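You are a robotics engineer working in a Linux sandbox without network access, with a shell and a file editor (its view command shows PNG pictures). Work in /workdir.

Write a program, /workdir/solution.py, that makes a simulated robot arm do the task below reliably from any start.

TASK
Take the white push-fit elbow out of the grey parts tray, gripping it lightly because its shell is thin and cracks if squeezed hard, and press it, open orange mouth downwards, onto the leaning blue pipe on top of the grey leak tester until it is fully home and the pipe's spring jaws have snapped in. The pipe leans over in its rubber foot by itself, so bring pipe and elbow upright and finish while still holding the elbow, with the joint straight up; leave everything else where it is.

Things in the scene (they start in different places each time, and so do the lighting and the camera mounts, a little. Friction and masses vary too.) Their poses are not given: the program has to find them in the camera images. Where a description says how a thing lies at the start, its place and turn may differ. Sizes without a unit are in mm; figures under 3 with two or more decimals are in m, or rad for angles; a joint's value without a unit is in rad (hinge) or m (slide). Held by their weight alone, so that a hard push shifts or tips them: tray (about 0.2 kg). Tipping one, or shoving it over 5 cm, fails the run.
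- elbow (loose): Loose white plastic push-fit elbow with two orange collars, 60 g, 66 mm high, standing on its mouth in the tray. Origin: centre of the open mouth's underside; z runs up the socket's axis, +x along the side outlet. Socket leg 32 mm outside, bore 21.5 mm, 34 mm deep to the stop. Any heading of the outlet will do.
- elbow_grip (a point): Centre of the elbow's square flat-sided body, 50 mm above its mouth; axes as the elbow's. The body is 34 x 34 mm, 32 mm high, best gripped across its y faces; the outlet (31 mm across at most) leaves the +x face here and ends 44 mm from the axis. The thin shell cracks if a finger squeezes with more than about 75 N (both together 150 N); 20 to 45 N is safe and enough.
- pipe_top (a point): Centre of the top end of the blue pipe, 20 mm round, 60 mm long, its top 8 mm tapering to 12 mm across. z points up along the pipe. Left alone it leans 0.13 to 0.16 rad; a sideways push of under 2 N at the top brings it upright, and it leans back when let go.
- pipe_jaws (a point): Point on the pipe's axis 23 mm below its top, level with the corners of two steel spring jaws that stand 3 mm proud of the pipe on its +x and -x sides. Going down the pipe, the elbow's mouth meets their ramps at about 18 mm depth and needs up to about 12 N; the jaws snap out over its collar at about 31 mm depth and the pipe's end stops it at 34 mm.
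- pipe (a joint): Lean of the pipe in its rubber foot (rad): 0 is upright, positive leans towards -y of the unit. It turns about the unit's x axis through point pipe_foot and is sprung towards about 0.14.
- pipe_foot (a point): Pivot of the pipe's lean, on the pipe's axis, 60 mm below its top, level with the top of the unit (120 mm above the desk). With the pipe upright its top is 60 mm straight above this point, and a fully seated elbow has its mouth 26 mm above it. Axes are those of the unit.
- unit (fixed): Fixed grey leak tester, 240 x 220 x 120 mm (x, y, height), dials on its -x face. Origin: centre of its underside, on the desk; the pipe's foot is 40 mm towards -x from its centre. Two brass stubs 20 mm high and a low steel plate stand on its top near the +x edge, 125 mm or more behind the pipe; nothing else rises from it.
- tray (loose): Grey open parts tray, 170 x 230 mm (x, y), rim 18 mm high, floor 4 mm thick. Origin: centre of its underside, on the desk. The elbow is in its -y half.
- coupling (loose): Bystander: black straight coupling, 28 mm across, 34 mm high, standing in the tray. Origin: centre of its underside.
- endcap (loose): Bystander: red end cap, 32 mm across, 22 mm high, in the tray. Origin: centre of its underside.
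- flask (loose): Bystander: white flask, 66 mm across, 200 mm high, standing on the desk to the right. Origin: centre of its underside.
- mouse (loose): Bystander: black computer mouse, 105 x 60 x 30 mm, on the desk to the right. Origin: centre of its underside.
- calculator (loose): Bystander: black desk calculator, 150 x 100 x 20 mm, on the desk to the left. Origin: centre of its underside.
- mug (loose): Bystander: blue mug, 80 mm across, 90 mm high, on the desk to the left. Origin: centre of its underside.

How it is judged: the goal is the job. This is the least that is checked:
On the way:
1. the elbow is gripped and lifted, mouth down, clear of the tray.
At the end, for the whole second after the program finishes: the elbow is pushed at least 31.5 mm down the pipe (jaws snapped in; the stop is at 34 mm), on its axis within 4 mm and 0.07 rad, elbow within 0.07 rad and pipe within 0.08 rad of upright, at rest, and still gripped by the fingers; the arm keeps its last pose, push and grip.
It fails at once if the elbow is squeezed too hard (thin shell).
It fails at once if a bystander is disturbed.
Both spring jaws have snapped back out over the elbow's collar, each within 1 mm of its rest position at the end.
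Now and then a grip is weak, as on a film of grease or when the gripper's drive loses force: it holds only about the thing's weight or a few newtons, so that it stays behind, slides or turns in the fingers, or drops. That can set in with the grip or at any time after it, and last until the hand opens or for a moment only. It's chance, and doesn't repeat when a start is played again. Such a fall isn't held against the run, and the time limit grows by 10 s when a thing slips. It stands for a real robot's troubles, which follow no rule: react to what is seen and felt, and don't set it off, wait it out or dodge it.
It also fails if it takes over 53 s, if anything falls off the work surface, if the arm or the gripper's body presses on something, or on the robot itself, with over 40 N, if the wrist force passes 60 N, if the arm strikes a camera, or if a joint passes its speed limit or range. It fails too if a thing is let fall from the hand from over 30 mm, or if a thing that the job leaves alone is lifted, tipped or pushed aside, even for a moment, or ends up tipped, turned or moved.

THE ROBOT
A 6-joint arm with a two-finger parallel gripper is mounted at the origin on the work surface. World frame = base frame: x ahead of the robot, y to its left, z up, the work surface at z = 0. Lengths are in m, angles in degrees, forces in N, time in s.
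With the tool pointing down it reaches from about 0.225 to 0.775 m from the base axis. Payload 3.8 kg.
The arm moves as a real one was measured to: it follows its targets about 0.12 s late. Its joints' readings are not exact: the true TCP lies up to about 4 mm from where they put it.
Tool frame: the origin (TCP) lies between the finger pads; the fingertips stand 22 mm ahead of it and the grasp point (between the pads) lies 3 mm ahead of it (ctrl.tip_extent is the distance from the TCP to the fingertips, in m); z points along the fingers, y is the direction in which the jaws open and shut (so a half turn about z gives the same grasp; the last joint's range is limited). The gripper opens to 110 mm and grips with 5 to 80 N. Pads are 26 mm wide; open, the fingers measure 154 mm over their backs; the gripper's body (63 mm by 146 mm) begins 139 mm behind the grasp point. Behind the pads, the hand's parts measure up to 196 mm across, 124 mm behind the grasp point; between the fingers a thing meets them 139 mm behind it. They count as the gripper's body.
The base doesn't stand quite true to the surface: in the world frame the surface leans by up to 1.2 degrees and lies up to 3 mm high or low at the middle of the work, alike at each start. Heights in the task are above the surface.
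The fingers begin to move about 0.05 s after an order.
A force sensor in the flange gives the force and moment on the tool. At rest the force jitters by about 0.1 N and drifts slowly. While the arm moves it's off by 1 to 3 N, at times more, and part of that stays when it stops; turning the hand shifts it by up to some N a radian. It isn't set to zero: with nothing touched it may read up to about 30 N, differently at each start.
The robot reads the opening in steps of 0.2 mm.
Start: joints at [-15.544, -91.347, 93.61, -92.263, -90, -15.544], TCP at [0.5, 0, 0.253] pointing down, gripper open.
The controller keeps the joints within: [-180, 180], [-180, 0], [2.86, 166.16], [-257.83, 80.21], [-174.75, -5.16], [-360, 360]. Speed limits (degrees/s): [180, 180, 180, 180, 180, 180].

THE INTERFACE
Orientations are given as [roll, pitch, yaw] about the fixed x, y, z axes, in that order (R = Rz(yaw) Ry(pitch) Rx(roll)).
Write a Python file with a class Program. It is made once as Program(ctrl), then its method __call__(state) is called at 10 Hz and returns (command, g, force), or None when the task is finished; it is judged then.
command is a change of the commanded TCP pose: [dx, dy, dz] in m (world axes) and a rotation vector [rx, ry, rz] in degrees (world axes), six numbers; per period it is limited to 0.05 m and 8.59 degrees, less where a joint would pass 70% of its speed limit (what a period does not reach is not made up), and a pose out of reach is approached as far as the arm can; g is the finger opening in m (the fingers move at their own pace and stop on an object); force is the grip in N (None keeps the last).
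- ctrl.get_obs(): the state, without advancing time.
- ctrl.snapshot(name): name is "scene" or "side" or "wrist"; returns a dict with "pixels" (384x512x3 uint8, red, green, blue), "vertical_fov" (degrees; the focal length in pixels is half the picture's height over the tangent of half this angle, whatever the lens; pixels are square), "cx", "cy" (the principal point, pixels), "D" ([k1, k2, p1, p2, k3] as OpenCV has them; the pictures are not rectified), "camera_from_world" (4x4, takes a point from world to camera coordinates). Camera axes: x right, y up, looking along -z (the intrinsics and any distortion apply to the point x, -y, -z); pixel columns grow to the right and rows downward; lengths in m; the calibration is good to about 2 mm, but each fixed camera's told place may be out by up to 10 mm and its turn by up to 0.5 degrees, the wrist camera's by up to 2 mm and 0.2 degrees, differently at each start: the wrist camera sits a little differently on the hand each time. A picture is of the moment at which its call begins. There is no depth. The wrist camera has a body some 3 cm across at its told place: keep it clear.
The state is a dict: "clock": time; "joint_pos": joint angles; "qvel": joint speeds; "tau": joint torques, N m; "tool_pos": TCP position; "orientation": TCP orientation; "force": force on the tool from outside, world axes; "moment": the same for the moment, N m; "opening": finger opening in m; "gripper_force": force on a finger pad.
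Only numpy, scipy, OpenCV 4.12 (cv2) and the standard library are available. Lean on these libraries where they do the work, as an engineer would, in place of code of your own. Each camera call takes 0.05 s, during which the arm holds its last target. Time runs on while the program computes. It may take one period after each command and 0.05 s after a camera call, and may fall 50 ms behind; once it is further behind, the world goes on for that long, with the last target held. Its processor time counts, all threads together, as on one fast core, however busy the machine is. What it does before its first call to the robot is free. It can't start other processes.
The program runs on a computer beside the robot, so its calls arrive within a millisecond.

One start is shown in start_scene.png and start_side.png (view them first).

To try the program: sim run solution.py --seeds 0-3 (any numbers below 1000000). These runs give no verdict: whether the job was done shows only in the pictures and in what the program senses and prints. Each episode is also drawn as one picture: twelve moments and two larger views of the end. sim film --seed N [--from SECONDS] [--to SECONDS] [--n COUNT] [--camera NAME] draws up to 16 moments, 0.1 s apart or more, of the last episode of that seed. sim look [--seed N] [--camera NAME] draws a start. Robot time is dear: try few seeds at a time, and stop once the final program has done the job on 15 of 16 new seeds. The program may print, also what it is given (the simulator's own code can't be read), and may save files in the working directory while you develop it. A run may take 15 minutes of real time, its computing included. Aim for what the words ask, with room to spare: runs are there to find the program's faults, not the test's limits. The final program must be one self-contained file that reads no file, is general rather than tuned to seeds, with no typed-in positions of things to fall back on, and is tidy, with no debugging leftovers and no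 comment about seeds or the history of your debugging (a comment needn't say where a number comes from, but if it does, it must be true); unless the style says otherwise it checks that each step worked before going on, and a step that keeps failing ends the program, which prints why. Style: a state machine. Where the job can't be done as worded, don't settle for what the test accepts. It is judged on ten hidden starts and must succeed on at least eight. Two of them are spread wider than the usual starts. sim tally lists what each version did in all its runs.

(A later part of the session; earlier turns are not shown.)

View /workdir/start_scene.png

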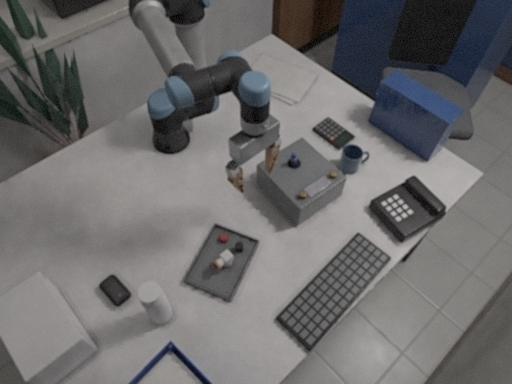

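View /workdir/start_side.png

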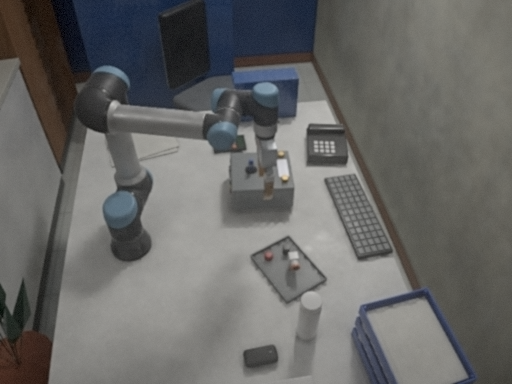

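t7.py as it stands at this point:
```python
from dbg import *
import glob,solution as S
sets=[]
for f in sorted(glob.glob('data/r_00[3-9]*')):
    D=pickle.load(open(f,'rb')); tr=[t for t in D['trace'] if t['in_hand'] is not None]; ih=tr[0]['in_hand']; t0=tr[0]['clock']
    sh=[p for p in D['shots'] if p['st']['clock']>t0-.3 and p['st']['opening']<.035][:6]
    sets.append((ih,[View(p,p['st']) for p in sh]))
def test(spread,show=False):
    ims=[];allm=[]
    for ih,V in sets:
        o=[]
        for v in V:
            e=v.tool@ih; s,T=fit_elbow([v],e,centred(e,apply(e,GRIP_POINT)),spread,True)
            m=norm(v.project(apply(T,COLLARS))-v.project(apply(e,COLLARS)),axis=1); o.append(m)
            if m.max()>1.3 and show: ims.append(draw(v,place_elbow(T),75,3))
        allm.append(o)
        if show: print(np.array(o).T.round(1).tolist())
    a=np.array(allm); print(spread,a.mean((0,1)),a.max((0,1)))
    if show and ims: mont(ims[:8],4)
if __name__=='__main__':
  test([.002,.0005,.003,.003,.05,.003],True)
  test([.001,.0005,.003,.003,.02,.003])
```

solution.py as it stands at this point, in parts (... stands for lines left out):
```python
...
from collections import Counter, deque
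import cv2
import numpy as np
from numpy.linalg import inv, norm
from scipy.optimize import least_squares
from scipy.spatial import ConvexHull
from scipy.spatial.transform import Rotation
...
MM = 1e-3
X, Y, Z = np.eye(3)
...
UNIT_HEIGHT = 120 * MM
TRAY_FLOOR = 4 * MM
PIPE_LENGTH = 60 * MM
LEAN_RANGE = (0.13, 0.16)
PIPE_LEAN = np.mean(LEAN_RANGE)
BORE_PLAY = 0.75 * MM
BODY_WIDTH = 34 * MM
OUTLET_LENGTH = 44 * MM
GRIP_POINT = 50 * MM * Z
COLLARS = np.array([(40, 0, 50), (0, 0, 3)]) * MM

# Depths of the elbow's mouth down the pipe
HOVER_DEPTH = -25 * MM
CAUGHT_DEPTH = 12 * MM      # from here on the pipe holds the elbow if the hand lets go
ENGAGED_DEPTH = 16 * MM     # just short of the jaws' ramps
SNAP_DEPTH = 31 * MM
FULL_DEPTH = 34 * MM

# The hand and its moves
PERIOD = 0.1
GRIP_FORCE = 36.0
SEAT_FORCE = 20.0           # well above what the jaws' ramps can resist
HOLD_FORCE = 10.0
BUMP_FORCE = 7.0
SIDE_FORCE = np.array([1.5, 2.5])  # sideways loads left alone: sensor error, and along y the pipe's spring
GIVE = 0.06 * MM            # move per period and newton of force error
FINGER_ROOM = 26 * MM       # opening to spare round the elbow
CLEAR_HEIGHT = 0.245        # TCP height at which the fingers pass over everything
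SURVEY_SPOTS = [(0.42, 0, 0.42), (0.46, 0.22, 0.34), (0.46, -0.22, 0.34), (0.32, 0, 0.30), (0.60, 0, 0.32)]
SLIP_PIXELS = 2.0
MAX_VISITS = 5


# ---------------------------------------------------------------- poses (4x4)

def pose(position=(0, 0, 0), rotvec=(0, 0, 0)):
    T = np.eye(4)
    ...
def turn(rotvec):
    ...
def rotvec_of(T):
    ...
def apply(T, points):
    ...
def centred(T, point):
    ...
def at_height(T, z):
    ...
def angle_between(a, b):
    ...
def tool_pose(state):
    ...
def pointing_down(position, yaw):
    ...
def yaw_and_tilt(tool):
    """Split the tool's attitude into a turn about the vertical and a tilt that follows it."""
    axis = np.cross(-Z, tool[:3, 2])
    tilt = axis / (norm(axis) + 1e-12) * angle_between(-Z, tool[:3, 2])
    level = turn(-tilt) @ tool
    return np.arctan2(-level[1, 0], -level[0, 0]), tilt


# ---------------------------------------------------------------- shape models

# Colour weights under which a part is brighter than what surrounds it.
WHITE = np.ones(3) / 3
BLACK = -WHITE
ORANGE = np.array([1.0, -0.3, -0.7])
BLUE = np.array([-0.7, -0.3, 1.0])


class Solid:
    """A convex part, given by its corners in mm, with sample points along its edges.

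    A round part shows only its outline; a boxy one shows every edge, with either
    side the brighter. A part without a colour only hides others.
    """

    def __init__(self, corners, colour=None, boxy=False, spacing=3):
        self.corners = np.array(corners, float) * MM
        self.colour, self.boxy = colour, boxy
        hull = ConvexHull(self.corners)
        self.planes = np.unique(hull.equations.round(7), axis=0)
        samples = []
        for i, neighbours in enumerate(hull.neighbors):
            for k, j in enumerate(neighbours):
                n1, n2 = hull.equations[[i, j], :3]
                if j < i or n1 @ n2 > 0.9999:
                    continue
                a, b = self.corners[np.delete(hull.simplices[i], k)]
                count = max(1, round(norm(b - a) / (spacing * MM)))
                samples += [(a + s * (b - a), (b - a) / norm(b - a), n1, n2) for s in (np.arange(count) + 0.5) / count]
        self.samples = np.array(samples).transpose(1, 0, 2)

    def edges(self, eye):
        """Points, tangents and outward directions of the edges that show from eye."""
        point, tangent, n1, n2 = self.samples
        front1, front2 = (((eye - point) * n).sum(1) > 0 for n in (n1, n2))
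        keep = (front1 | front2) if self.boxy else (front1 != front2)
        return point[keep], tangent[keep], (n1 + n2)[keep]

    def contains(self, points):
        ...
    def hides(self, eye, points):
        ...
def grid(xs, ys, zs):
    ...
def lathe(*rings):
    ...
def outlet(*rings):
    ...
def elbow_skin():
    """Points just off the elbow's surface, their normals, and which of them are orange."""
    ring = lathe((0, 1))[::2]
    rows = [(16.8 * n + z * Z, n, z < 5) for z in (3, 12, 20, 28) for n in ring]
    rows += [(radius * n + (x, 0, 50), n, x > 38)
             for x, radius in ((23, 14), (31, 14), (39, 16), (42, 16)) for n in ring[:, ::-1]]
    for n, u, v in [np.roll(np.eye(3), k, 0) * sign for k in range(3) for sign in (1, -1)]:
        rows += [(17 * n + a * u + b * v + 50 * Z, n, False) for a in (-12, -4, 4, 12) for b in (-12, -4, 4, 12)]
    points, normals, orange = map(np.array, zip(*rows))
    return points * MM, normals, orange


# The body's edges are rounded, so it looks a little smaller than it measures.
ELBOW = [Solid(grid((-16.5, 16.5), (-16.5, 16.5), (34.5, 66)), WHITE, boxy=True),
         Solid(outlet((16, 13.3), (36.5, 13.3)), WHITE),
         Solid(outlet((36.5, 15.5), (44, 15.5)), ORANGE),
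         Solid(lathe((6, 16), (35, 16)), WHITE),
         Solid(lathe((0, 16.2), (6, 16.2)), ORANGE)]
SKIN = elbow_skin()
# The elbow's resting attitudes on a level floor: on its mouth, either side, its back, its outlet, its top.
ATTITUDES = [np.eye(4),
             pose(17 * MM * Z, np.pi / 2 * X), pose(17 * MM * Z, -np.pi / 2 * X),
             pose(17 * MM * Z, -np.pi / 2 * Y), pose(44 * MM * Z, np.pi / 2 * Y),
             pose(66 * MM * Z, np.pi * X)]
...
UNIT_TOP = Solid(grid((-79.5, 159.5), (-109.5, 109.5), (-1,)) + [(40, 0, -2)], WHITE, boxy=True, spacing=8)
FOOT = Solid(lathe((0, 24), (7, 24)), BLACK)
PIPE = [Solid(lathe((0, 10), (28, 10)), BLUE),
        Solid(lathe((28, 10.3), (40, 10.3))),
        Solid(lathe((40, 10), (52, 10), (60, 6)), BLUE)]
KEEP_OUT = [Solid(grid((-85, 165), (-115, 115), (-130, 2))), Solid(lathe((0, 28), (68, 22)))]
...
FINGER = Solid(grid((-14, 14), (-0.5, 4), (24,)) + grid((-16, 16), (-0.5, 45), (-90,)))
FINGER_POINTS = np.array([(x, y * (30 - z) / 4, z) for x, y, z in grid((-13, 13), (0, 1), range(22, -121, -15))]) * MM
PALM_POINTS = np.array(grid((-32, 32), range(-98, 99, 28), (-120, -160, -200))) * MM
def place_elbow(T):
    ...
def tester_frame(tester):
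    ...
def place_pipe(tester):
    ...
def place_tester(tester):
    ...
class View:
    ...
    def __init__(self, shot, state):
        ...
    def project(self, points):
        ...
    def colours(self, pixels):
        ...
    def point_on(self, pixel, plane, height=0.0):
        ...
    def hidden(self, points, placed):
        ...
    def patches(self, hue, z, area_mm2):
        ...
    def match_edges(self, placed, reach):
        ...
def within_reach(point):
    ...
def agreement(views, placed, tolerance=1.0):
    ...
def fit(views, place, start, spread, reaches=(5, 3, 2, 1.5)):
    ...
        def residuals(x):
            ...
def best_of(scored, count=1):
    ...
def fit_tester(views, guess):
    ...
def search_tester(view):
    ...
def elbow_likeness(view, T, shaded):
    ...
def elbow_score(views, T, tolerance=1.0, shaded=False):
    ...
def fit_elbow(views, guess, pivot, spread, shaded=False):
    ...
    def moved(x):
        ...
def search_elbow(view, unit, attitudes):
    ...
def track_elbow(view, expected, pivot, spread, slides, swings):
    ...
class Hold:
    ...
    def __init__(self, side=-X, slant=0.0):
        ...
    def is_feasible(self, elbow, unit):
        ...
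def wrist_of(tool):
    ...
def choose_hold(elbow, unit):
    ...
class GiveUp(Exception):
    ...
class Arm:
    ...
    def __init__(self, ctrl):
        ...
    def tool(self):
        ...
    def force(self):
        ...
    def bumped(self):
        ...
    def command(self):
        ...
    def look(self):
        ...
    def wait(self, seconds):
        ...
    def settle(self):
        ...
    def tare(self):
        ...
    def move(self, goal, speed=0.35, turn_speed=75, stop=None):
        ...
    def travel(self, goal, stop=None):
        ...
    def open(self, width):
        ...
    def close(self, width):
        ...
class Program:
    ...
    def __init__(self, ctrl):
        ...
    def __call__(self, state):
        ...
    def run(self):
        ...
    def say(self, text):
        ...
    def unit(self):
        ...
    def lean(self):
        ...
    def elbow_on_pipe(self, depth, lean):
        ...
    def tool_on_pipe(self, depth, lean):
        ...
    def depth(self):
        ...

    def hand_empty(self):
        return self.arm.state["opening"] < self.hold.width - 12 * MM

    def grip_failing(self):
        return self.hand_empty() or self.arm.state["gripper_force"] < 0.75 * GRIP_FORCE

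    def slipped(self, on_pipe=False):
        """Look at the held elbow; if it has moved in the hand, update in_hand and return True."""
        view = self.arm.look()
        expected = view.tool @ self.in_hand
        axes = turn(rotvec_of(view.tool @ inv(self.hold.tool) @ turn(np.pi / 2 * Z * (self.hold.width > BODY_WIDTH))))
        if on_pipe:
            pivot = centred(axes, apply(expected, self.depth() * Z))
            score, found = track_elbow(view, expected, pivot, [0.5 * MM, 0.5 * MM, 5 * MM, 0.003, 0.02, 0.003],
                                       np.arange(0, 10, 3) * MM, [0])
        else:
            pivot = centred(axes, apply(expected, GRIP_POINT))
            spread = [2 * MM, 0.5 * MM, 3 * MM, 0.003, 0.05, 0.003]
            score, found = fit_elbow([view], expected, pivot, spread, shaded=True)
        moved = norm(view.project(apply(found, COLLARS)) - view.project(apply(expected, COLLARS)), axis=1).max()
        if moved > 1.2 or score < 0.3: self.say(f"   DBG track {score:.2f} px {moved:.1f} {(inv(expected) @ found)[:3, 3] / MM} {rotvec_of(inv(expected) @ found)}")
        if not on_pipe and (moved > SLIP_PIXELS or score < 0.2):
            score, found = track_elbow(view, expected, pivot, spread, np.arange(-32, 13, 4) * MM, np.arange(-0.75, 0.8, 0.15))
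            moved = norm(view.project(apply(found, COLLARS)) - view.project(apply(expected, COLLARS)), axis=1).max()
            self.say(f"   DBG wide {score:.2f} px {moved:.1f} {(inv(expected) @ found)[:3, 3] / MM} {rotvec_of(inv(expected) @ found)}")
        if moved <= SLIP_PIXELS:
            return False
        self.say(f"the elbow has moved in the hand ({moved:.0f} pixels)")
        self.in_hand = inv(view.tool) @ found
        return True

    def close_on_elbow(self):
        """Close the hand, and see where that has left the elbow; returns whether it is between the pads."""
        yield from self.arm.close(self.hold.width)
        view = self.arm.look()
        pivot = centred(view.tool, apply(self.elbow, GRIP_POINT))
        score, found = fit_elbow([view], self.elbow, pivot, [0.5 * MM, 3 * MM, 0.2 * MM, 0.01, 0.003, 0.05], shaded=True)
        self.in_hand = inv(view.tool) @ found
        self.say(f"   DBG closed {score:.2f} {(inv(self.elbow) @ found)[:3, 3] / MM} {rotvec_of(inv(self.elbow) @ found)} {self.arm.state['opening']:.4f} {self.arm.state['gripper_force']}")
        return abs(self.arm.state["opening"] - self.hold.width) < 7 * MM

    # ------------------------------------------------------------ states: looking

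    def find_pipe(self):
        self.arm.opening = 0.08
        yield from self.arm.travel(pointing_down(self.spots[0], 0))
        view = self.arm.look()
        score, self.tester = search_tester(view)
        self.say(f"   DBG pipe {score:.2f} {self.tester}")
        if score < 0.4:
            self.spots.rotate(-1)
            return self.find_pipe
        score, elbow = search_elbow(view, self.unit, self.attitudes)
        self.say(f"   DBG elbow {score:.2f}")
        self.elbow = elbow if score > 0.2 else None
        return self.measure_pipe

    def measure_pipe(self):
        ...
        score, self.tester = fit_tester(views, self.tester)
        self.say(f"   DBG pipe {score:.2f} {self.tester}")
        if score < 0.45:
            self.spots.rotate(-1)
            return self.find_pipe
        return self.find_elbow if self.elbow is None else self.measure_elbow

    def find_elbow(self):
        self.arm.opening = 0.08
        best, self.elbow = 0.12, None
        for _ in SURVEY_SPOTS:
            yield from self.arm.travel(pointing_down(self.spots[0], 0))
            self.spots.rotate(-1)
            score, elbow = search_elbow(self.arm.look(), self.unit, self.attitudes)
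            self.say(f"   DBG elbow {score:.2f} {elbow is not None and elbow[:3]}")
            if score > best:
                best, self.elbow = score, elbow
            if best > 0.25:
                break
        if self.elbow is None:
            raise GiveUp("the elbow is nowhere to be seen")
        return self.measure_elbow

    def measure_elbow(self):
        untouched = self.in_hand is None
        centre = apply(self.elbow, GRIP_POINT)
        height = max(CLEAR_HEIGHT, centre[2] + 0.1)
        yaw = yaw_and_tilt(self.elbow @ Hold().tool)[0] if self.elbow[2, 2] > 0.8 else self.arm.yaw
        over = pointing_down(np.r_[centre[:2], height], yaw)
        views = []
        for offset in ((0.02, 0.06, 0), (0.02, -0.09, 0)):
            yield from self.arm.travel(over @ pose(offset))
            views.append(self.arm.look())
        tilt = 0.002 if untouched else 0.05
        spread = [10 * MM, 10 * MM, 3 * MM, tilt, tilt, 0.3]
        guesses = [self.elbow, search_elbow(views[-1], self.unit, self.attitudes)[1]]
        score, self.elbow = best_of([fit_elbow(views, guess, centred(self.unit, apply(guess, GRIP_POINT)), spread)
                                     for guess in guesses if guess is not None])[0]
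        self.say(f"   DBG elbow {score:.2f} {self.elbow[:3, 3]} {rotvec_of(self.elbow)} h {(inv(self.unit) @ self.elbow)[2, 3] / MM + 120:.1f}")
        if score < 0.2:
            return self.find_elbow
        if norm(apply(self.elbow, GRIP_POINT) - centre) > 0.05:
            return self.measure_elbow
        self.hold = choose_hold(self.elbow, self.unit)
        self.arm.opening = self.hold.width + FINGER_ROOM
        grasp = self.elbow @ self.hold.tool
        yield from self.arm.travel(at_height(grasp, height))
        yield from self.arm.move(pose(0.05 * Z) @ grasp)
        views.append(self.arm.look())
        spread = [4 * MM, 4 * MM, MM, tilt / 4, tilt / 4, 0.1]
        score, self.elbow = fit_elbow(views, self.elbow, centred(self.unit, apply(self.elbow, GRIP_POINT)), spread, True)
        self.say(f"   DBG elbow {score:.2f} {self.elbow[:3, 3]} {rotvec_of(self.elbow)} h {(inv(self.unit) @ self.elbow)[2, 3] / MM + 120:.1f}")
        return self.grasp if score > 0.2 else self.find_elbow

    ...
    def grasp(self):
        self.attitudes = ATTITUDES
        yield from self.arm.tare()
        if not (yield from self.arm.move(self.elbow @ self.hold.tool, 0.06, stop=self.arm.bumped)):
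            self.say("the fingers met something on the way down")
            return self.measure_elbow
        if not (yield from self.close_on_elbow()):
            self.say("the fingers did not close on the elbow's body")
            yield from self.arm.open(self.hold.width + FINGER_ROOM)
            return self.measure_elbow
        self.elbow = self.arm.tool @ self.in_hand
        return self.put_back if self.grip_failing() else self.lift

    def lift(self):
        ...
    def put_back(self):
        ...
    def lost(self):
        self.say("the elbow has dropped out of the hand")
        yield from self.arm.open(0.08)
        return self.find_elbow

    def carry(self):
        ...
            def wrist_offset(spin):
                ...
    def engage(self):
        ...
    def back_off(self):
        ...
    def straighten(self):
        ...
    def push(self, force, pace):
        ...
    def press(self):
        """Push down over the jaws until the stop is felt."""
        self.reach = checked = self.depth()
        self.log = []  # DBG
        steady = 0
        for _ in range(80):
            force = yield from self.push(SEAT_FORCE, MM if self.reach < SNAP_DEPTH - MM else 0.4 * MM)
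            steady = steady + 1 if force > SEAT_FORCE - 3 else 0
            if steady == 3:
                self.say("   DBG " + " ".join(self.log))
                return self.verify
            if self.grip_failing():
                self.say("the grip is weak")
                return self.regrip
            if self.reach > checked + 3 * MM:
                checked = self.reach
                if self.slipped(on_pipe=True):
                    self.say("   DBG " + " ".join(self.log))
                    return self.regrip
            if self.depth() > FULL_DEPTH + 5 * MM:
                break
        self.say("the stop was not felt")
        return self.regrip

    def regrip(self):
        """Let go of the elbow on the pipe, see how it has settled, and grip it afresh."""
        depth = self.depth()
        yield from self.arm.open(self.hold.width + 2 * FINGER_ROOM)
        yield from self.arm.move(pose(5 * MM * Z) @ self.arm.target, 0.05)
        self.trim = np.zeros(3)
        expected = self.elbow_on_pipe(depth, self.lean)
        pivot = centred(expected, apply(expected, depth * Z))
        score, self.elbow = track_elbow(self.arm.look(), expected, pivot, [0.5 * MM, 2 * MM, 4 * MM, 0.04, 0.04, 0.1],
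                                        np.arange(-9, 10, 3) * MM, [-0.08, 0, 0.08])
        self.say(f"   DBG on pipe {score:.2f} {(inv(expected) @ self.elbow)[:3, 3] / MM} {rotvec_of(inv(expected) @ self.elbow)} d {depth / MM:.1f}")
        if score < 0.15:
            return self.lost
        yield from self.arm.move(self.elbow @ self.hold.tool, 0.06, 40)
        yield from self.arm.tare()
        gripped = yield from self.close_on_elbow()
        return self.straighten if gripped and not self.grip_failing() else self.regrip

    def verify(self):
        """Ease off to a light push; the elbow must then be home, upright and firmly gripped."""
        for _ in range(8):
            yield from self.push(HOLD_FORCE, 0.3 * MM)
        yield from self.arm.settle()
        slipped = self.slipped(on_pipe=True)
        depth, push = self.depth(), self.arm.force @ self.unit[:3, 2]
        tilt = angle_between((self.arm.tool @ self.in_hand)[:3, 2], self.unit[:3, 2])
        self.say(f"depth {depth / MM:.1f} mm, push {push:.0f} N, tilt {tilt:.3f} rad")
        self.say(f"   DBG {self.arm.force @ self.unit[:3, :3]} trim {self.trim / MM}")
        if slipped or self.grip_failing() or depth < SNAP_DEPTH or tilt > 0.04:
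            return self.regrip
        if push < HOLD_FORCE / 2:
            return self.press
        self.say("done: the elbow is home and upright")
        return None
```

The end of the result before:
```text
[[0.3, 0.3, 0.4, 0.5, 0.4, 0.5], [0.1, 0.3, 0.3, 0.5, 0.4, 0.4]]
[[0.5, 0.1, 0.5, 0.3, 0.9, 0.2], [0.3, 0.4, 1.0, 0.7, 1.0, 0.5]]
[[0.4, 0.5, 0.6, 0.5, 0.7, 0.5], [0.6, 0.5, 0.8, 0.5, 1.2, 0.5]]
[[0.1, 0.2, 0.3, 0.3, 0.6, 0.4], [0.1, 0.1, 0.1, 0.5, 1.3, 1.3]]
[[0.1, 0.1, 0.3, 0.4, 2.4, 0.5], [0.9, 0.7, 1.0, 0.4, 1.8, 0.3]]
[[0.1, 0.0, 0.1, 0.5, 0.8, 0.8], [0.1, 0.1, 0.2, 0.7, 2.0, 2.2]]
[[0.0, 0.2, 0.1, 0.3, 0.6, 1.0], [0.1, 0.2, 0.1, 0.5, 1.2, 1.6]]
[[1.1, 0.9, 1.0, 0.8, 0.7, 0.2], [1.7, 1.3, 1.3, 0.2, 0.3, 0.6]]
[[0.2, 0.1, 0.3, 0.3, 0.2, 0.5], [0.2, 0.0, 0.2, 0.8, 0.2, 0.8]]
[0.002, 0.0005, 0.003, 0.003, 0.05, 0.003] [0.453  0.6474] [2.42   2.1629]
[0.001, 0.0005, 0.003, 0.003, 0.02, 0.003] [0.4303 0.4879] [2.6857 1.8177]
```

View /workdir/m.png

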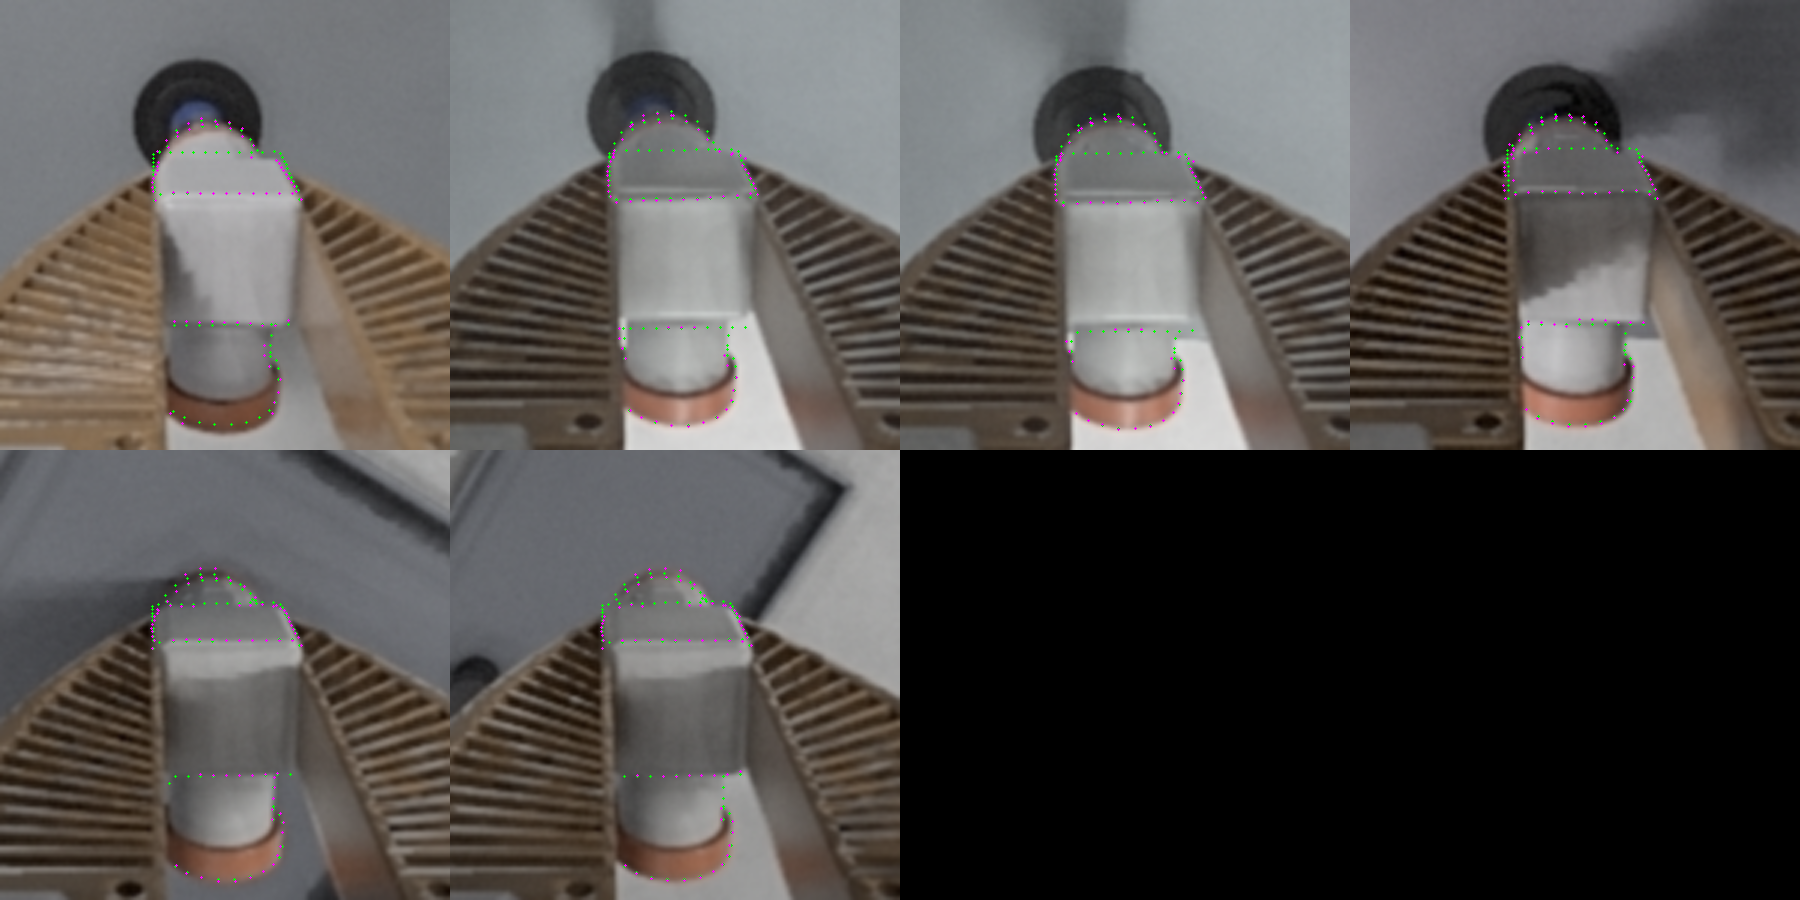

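```bash
cd /workdir; python3 - <<'E'
s=open('solution.py').read()
s=s.replace("keep = (front1 | front2) if self.boxy else (front1 != front2)","keep = (front1 != front2) | (front1 & front2 & ((n1 * n2).sum(1) < 0.5) & (self.boxy or self.rims))")
s=s.replace("def __init__(self, corners, colour=None, boxy=False, spacing=3):","def __init__(self, corners, colour=None, boxy=False, rims=False, spacing=3):")
s=s.replace("self.colour, self.boxy = colour, boxy","self.colour, self.boxy, self.rims = colour, boxy, rims")
open('solution.py','w').write(s)
E
cat > t8.py <<'E'
from t7 import *
for rims,sp,c0,bsp in ((False,3,36.5,3),(True,3,36.5,3),(True,1.5,36.5,3),(True,2,36.5,4),(True,2,37,4),(True,2,37.5,4),(True,2,36,4)):
    S.ELBOW[2]=Solid(outlet((c0,15.5),(44,15.5)),ORANGE,rims=rims,spacing=sp); S.ELBOW[1]=Solid(outlet((16,13.3),(c0,13.3)),WHITE)
    S.ELBOW[0]=Solid(grid((-16.5, 16.5), (-16.5, 16.5), (34.5, 66)), WHITE, boxy=True,spacing=bsp)
    print(rims,sp,c0,bsp); test([.002,.0005,.003,.003,.05,.003]); test([.001,.0005,.003,.003,.02,.003])
for ih,V in sets:
    o=[]
    for v in V:
        hsv = cv2.cvtColor(v.image.clip(0, 255).astype(np.uint8), cv2.COLOR_RGB2HSV); m=cv2.inRange(hsv,(3,60,30),(12,255,255))
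        for solid, T in v.fingers: cv2.fillConvexPoly(m, cv2.convexHull(v.project(apply(T, solid.corners)).astype(np.int32)), 0)
        n,l,a,c=cv2.connectedComponentsWithStats(m); p=v.project(apply(v.tool@ih,COLLARS[0])); k=min(range(1,n),key=lambda i:norm(c[i]-p)+1000*(a[i,4]<60)); o.append(c[k])
    print((np.array(o)-o[0]).T.round(1).tolist())
E
python3 t8.py
```

```text
False 3 36.5 3
[0.002, 0.0005, 0.003, 0.003, 0.05, 0.003] [0.453  0.6474] [2.42   2.1629]
[0.001, 0.0005, 0.003, 0.003, 0.02, 0.003] [0.4303 0.4879] [2.6857 1.8177]
True 3 36.5 3
[0.002, 0.0005, 0.003, 0.003, 0.05, 0.003] [0.7802 0.7225] [1.8777 2.1778]
[0.001, 0.0005, 0.003, 0.003, 0.02, 0.003] [0.7613 0.5221] [1.7655 1.6832]
True 1.5 36.5 3
[0.002, 0.0005, 0.003, 0.003, 0.05, 0.003] [0.7202 0.687 ] [1.5699 2.1849]
[0.001, 0.0005, 0.003, 0.003, 0.02, 0.003] [0.6942 0.5038] [1.4648 1.5018]
True 2 36.5 4
[0.002, 0.0005, 0.003, 0.003, 0.05, 0.003] [0.738  0.7087] [1.7668 2.2815]
[0.001, 0.0005, 0.003, 0.003, 0.02, 0.003] [0.7064 0.5181] [1.6127 1.7409]
True 2 37 4
[0.002, 0.0005, 0.003, 0.003, 0.05, 0.003] [0.8102 0.709 ] [2.3696 2.4237]
[0.001, 0.0005, 0.003, 0.003, 0.02, 0.003] [0.7858 0.5794] [2.1744 1.7039]
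True 2 37.5 4
[0.002, 0.0005, 0.003, 0.003, 0.05, 0.003] [0.6708 0.7404] [2.6456 2.2177]
[0.001, 0.0005, 0.003, 0.003, 0.02, 0.003] [0.7894 0.6498] [2.6747 2.1821]
True 2 36 4
[0.002, 0.0005, 0.003, 0.003, 0.05, 0.003] [0.5609 0.6757] [1.1315 1.9877]
[0.001, 0.0005, 0.003, 0.003, 0.02, 0.003] [0.5309 0.5086] [1.1073 1.5732]
[[0.0, 0.0, -2.2, -1.4, -1.8, -1.9], [0.0, -0.4, 0.5, 0.6, 0.4, 0.4]]
[[0.0, 0.9, -0.4, -0.1, -0.4, -0.3], [0.0, -0.0, 0.1, 0.2, 0.1, 0.1]]
[[0.0, -0.2, 0.0, -0.1, 0.2, 0.2], [0.0, -1.5, -1.4, -1.7, -1.7, -1.7]]
[[0.0, 0.1, 0.9, -2.2, -2.0, -2.1], [0.0, -0.2, -0.5, -1.1, -1.2, -1.2]]
[[0.0, -0.9, -0.8, -0.6, -0.8, -0.7], [0.0, 0.4, 0.3, 0.1, 0.1, 0.1]]
[[0.0, -0.5, -1.0, -0.7, -0.8, -0.7], [0.0, 0.2, -0.7, -0.8, -0.9, -0.9]]
[[0.0, -0.7, -0.9, -0.9, -0.9, -0.9], [0.0, -0.3, -0.2, -0.3, -0.3, -0.3]]
[[0.0, 0.0, -0.1, -0.4, -0.4, -0.5], [0.0, -0.0, -0.3, -0.7, -0.7, -0.7]]
[[0.0, 0.7, 0.5, -1.1, -1.4, -1.4], [0.0, -0.1, -0.3, -0.1, -0.4, -0.3]]
```

```bash
cd /workdir; python3 - <<'E'
s=open('solution.py').read()
def rep(a,b):
    global s
    assert a in s,a
    s=s.replace(a,b)
rep("(34.5, 66)), WHITE, boxy=True)","(34.5, 66)), WHITE, boxy=True, spacing=4)")
rep("(36.5, 13.3)","(36, 13.3)"); rep("outlet((36.5, 15.5), (44, 15.5)), ORANGE)","outlet((36, 15.5), (44, 15.5)), ORANGE, rims=True, spacing=2)")
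rep("""    A round part shows only its outline; a boxy one shows every edge, with either
    side the brighter. A part without a colour only hides others.""","""    A round part shows its outline and, if asked, its rims; a boxy one shows every edge,
    with either side the brighter. A part without a colour only hides others.""")
rep("-0.35 * Z","-0.32 * Z")
rep("SURVEY_SPOTS = [(0.42, 0, 0.42), (0.46, 0.22, 0.34), (0.46, -0.22, 0.34), (0.32, 0, 0.30), (0.60, 0, 0.32)]",
"""SURVEY_SPOTS = np.array([(0.46, 0, 0.45), (0.54, 0.22, 0.36), (0.54, -0.22, 0.36), (0.34, -0.2, 0.36), (0.34, 0.2, 0.36)])""")
rep("SLIP_PIXELS = 2.0","SLIP_PIXELS = (2.0, 3.0)    # how far the outlet's and the mouth's collar may seem to move in a firm grip")
rep("MAX_VISITS = 5","MAX_VISITS = 8")
rep("SNAP_DEPTH = 31 * MM\nFULL_DEPTH = 34 * MM","SNAP_DEPTH = 31 * MM\nFULL_DEPTH = 34 * MM\nDEPTH_ERROR = 5 * MM        # allowed for in the depth seen; the ramps end well above FULL_DEPTH less this")
rep("FULL_DEPTH + 5 * MM","FULL_DEPTH + DEPTH_ERROR")
rep("or depth < SNAP_DEPTH or","or depth < FULL_DEPTH - DEPTH_ERROR or")
a=s.index("    def slipped("); b=s.index("    def close_on_elbow")
s=s[:a]+'''    def slipped(self, on_pipe=False):
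        """Look at the held elbow; if it has moved in the hand, update in_hand and return True."""
        view = self.arm.look()
        expected = view.tool @ self.in_hand
        # The pads leave it free only to slide along them and to swing about the line between them.
        jaw = view.tool[:3, 1]
        pivot = turn(np.arctan2(-jaw[0], jaw[1]) * Z)

        def moved(T):
            shift = view.project(apply(T, COLLARS)) - view.project(apply(expected, COLLARS))
            return (norm(shift, axis=1) > SLIP_PIXELS).any()

        if on_pipe:
            pivot = centred(pivot, apply(expected, self.depth() * Z))
            spread = [0.5 * MM, 0.5 * MM, 5 * MM, 0.003, 0.02, 0.003]
            score, found = track_elbow(view, expected, pivot, spread, np.arange(0, 16, 3) * MM, [0])
        else:
            pivot = centred(pivot, apply(expected, GRIP_POINT))
            spread = [MM, 0.5 * MM, 3 * MM, 0.003, 0.02, 0.003]
            score, found = fit_elbow([view], expected, pivot, spread, shaded=True)
            if moved(found) or score < 0.3:
                spread = [3 * MM, 0.5 * MM, 4 * MM, 0.003, 0.08, 0.003]
                score, found = track_elbow(view, expected, pivot, spread,
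                                           np.arange(-32, 13, 4) * MM, np.arange(-5, 6) * 0.15)
        if moved(found) or score < 0.3: self.say(f"   DBG track {score:.2f} {(inv(expected) @ found)[:3, 3] / MM} {rotvec_of(inv(expected) @ found)}")
        if not moved(found):
            return False
        self.say("the elbow has moved in the hand")
        self.in_hand = inv(view.tool) @ found
        return True

'''+s[b:]
a=s.index("    def find_elbow("); b=s.index("    def measure_elbow")
s=s[:a]+'''    def find_elbow(self):
        """Look from one spot after another: first over where it was last seen, else well away from the tester."""
        if self.elbow is None:
            spots = sorted(SURVEY_SPOTS[1:], key=lambda spot: -abs(spot[1] - self.tester[1]))
        else:
            above = np.r_[np.clip(self.elbow[0, 3] - 0.03, 0.3, 0.58), np.clip(self.elbow[1, 3], -0.3, 0.3), 0.36]
            spots = [above] + sorted(SURVEY_SPOTS, key=lambda spot: norm(spot - above))
        self.arm.opening = SURVEY_OPENING
        best, self.elbow = 0.14, None
        for spot in spots:
            yield from self.arm.travel(pointing_down(spot, 0))
            score, elbow = search_elbow(self.arm.look(), self.unit, self.attitudes)
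            self.say(f"   DBG elbow {score:.2f} {elbow is not None and (elbow[:3, 3], elbow[2, :3])}")
            if score > best:
                best, self.elbow = score, elbow
            if best > 0.25:
                break
        if self.elbow is None:
            raise GiveUp("the elbow is nowhere to be seen")
        return self.measure_elbow

'''+s[b:]
rep("self.arm.opening = 0.08","self.arm.opening = SURVEY_OPENING")
rep("""        yield from self.arm.open(0.08)
""","""        self.elbow = self.arm.tool @ self.in_hand
        yield from self.arm.open(SURVEY_OPENING)
""")
rep("CLEAR_HEIGHT =","SURVEY_OPENING = 80 * MM\nCLEAR_HEIGHT =")
rep("        yield from self.arm.move(pose(5 * MM * Z) @ self.arm.target, 0.05)\n","        yield from self.arm.wait(0.4)\n")
rep("""        yield from self.arm.move(self.elbow @ self.hold.tool, 0.06, 40)
""","""        outlet_direction = self.elbow[:3, 0] @ self.unit[:3, :3]
        self.spin = np.arctan2(outlet_direction[1], outlet_direction[0])
        yield from self.arm.move(self.elbow @ self.hold.tool, 0.06, 40)
""")
open('solution.py','w').write(s)
E
cat > inj.py <<'E'

class Program(Program):
    t0 = None; done = False
    def say(s, text):
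        if text == TRIGGER and s.t0 is None: s.t0 = s.arm.state['clock']
        super().say(text)
    def __call__(s, st):
        r = super().__call__(st)
        if r is not None and s.t0 is not None and DELAY < st['clock'] - s.t0 < DELAY + 0.15:
            print('   INJECT'); return r[0], 0.045, r[2]
        return r
E
(cat solution.py wrap.py; echo "TRIGGER='carry'; DELAY=0.45"; cat inj.py) > dev_drop.py; sim run dev_drop.py --seeds 10-12
```

```text
seed 10: ran (40.78 s, 1.98 s of it while the program computed)
  peaks (forces smoothed over 0.04 s; joint_speed as a share of its limit): {'wrist_N': 18.59, 'joint_speed': 0.53}
  printed:
      0.0 s  find_pipe
      1.1 s     DBG pipe 0.72 [ 0.537 -0.213  0.119  0.    -0.     6.005  0.147]
      1.1 s     DBG elbow 0.58
      1.1 s  measure_pipe
      4.8 s     DBG pipe 0.75 [ 0.537 -0.213  0.119  0.008 -0.005  6.004  0.144]
      4.8 s  measure_elbow
      8.2 s     DBG elbow 0.62 [0.615 0.15  0.008] [ 0.005 -0.008  0.626] h 5.9
     10.2 s     DBG elbow 0.61 [0.615 0.15  0.008] [ 0.005 -0.008  0.643] h 6.0
     10.2 s  grasp
     12.5 s     DBG closed 0.53 [ 0.105 -1.246 -0.008] [ 0.003 -0.001  0.023] 0.0319 35.99915195693029
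     12.5 s  lift
     14.5 s  carry
       INJECT
     15.8 s  lost
     15.8 s  the elbow has dropped out of the hand
     16.2 s  find_elbow
     18.3 s     DBG elbow 0.47 (array([0.561, 0.132, 0.023]), array([ 1.   , -0.004, -0.008]))
     18.3 s  measure_elbow
     21.1 s     DBG elbow 0.66 [0.562 0.132 0.027] [ 1.077 -1.277  1.062] h 25.2
     25.2 s     DBG elbow 0.64 [0.562 0.131 0.026] [ 1.081 -1.277  1.055] h 23.8
     25.2 s  grasp
     27.5 s     DBG closed 0.52 [-0.464  0.875  0.28 ] [-0.014  0.001 -0.01 ] 0.0319 35.982027310084256
     27.5 s  lift
     29.6 s  carry
     31.8 s  engage
     34.6 s     DBG engaged 15.4 [ 1.921 -1.653  3.725]
     34.6 s  straighten
     35.8 s     DBG upright 15.1 [ 2.681 -2.651  1.036]
     35.8 s  press
     38.4 s     DBG 15.1:1 15.1:2 15.5:5 16.2:7 16.9:8 17.8:8 18.3:9 19.0:5 20.5:3 21.3:3 22.5:3 23.3:3 24.3:3 25.5:3 26.4:-7 27.7:1 28.6:1 29.5:1 29.8:8 29.9:11 30.0:13 30.1:16 30.2:17 30.3:19
     38.4 s  verify
     39.4 s  depth 30.1 mm, push 10 N, tilt 0.003 rad
     39.4 s     DBG [ 1.63  -1.012  9.984] trim [-0.358 -0.013  0.   ]
     39.4 s  done: the elbow is home and upright
    data/r_012_18306_352.pkl
seed 11: ran (46.37 s, 2.52 s of it while the program computed)
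  peaks (forces smoothed over 0.04 s; joint_speed as a share of its limit): {'wrist_N': 19.73, 'joint_speed': 0.49}
  printed:
      0.0 s  find_pipe
      1.1 s     DBG pipe 0.77 [ 0.469 -0.202  0.11  -0.     0.    -0.377  0.144]
      1.1 s     DBG elbow 0.61
      1.1 s  measure_pipe
      4.7 s     DBG pipe 0.74 [ 0.471 -0.195  0.119  0.003 -0.002 -0.376  0.152]
      4.7 s  measure_elbow
      7.7 s     DBG elbow 0.63 [0.499 0.212 0.008] [ 0.001 -0.005  1.738] h 7.2
      9.7 s     DBG elbow 0.62 [0.5   0.212 0.008] [ 0.001 -0.005  1.754] h 7.7
      9.7 s  grasp
     11.9 s     DBG closed 0.50 [ 0.037  0.932 -0.003] [ 0.002 -0.001  0.025] 0.0319 35.99999248981476
     11.9 s  lift
     13.9 s  carry
       INJECT
     15.3 s  lost
     15.3 s  the elbow has dropped out of the hand
     15.7 s  find_elbow
     17.1 s     DBG elbow 0.54 (array([0.571, 0.058, 0.021]), array([-0.003,  1.   ,  0.002]))
     17.1 s  measure_elbow
     20.1 s     DBG elbow 0.58 [0.571 0.057 0.022] [ 0.41  -1.969 -1.933] h 21.9
     24.5 s     DBG elbow 0.52 [0.571 0.057 0.021] [ 0.395 -1.982 -1.946] h 21.2
     24.5 s  grasp
     26.7 s     DBG closed 0.49 [ 1.45  -0.36   0.301] [-0.    -0.007 -0.024] 0.0593 35.86434952597456
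     26.7 s  lift
     28.8 s  carry
     31.9 s  engage
     33.8 s     DBG engaged 2.4 [ 4.02  -1.577  0.602]
     33.8 s  back_off
     33.8 s  the elbow stopped at a depth of 2 mm
     36.3 s  carry
     37.1 s  engage
     39.9 s     DBG engaged 15.9 [ 0.368 -0.109  0.9  ]
     39.9 s  straighten
     41.1 s     DBG upright 15.9 [ 1.571 -1.304 -0.343]
     41.1 s  press
     44.0 s     DBG 15.9:-0 16.0:1 16.6:2 17.3:3 18.2:7 18.9:7 19.7:8 20.4:8 21.9:2 22.5:2 23.5:2 24.5:2 25.6:3 26.5:2 27.5:2 29.3:-2 29.9:-0 30.7:-0 31.2:0 31.4:3 31.6:6 31.6:9 31.8:12 31.9:15 32.0:17 32.0:19 32.1:19
     44.0 s  verify
     45.0 s  depth 31.8 mm, push 10 N, tilt 0.003 rad
     45.0 s     DBG [ 1.423 -0.101 10.068] trim [-0.598  0.     0.   ]
     45.0 s  done: the elbow is home and upright
    data/r_012_18307_794.pkl
seed 12: ran (43.12 s, 2.22 s of it while the program computed)
  peaks (forces smoothed over 0.04 s; joint_speed as a share of its limit): {'wrist_N': 21.15, 'joint_speed': 0.38}
  printed:
      0.0 s  find_pipe
      1.1 s     DBG pipe 0.62 [ 0.482  0.207  0.124 -0.     0.001  6.025  0.146]
      1.1 s     DBG elbow 0.59
      1.1 s  measure_pipe
      5.1 s     DBG pipe 0.67 [ 0.482  0.207  0.124  0.015 -0.004  6.025  0.15 ]
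      5.1 s  measure_elbow
      8.7 s     DBG elbow 0.62 [ 0.487 -0.172  0.007] [ 0.014 -0.007  0.398] h 8.0
     10.7 s     DBG elbow 0.63 [ 0.487 -0.172  0.007] [ 0.014 -0.007  0.404] h 8.3
     10.7 s  grasp
     12.9 s     DBG closed 0.43 [ 0.215 -0.314  0.02 ] [-0.001 -0.001  0.008] 0.0321 35.99997716490179
     12.9 s  lift
     14.9 s  carry
       INJECT
       INJECT
     16.3 s  lost
     16.3 s  the elbow has dropped out of the hand
     16.7 s  find_elbow
     18.9 s     DBG elbow 0.59 (array([0.623, 0.052, 0.023]), array([ 0.   ,  1.   , -0.016]))
     18.9 s  measure_elbow
     21.9 s     DBG elbow 0.69 [0.624 0.052 0.026] [ 1.655 -0.189 -0.253] h 23.1
     26.3 s     DBG elbow 0.65 [0.623 0.052 0.025] [ 1.653 -0.18  -0.238] h 22.6
     26.3 s  grasp
     28.5 s     DBG closed 0.49 [-0.132  0.082 -0.198] [-0.001  0.012  0.018] 0.0593 35.86282519827023
     28.5 s  lift
     30.6 s  carry
     33.8 s  engage
     36.5 s     DBG engaged 15.9 [1.018 0.219 0.646]
     36.5 s  straighten
     37.7 s     DBG upright 16.0 [ 1.226 -1.985 -0.428]
     37.7 s  press
     40.8 s     DBG 16.0:-0 16.2:1 17.0:1 17.9:2 18.9:3 19.7:5 20.6:7 21.4:8 22.6:4 23.4:2 24.3:2 25.3:3 26.4:3 27.3:3 28.2:5 29.4:4 30.5:-6 31.0:-1 31.3:1 31.6:1 32.0:2 32.3:1 32.8:3 33.0:6 33.1:10 33.3:13 33.5:17 33.6:20
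     40.8 s  verify
     41.8 s  depth 33.5 mm, push 11 N, tilt 0.001 rad
     41.8 s     DBG [ 0.218 -2.224 10.732] trim [-0.215 -1.267  0.   ]
     41.8 s  done: the elbow is home and upright
    data/r_012_18308_444.pkl
seed 10 drawn, picture: /workdir/pics/film_17_10.png
seed 11 drawn, picture: /workdir/pics/film_17_11.png
seed 12 drawn, picture: /workdir/pics/film_17_12.png
3 run
```

View /workdir/pics/film_17_11.png

```bash
cd /workdir; sim film --seed 11 --from 22 --to 35 --n 12 --camera side; python3 - <<'E'
import pickle,glob,numpy as np
np.set_printoptions(precision=1,suppress=True)
D=pickle.load(open(glob.glob('/workdir/data/r_012_18307*')[0],'rb'))
for t in D['trace']:
    if 32<t['clock']<34.2: print(round(t['clock'],1),t['force'],t['tool_pos']*1000,t['moment']*10)
E
```

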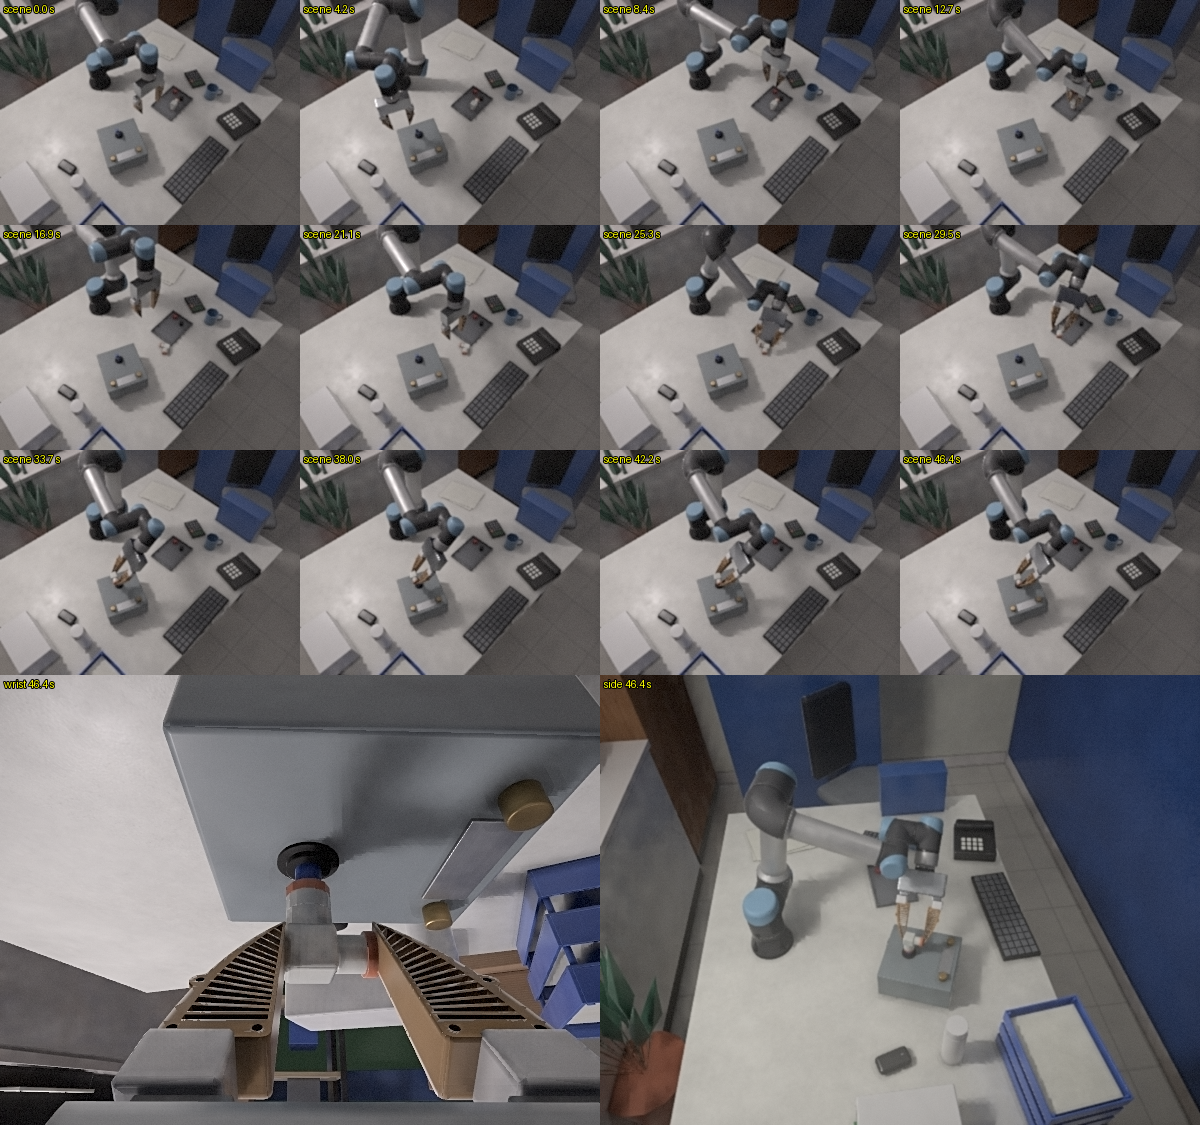

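```text
picture: /workdir/pics/part_0_11.png
32.0 [-4.8  8.8 -6.5] [ 479.3 -207.1  255.8] [14.7 -6.2 -0.4]
32.1 [-4.8  8.2 -6.1] [ 479.4 -206.8  253.7] [14.8 -6.1 -0.3]
32.2 [-5.1  8.5 -6.4] [ 479.6 -206.2  249.5] [14.6 -6.1 -0.3]
32.3 [-4.9  7.6 -7.4] [ 479.9 -205.4  243.9] [15.4 -6.4 -0.3]
32.4 [-5.5  8.3 -7.1] [ 480.2 -204.8  239.5] [15.4 -6.5 -0.4]
32.5 [-5.3  8.7 -7.7] [ 480.3 -204.4  237.1] [15.4 -6.5 -0.3]
32.6 [-5.1  8.5 -6.7] [ 480.3 -204.3  236.5] [15.1 -6.3 -0.3]
32.8 [-5.   8.4 -6.8] [ 480.4 -204.3  236.4] [14.9 -6.3 -0.4]
32.9 [-5.   8.6 -6.6] [ 480.4 -204.3  236.3] [15.  -6.2 -0.2]
33.0 [-4.9  8.6 -6.5] [ 480.4 -204.2  235.9] [15.  -6.2 -0.3]
33.1 [-5.5  8.5 -6.5] [ 480.4 -204.1  235. ] [14.9 -6.3 -0.2]
33.2 [-4.9  8.2 -6.2] [ 480.5 -203.9  233.8] [14.3 -7.1  0.2]
33.3 [-3.8  7.7 -5.5] [ 480.7 -203.8  232.6] [10.6 -9.3  2.6]
33.4 [-2.2  6.9 -3.8] [ 481.  -203.8  231.4] [  5.6 -12.4   5.4]
33.5 [-0.9  6.2 -2.4] [ 481.2 -203.7  230.3] [  0.2 -15.6   8.4]
33.6 [ 0.4  5.2 -0.5] [ 481.5 -203.7  229.2] [ -5.9 -18.8  11.7]
33.7 [ 0.8  5.4 -1.6] [ 481.7 -203.7  228.7] [ -3.5 -19.8  11.8]
33.8 [-1.   6.9 -6.1] [ 481.8 -203.7  229.2] [  8.8 -19.4   8.8]
33.9 [-2.1  7.2 -6.5] [ 481.7 -203.8  229.8] [ 11.7 -14.7   5.4]
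34.0 [-4.8  8.1 -7.2] [ 481.3 -204.   231.7] [15.6 -7.  -0. ]
34.1 [-5.   7.5 -7.5] [ 480.8 -204.5  235.9] [15.6 -6.4 -0.3]
```

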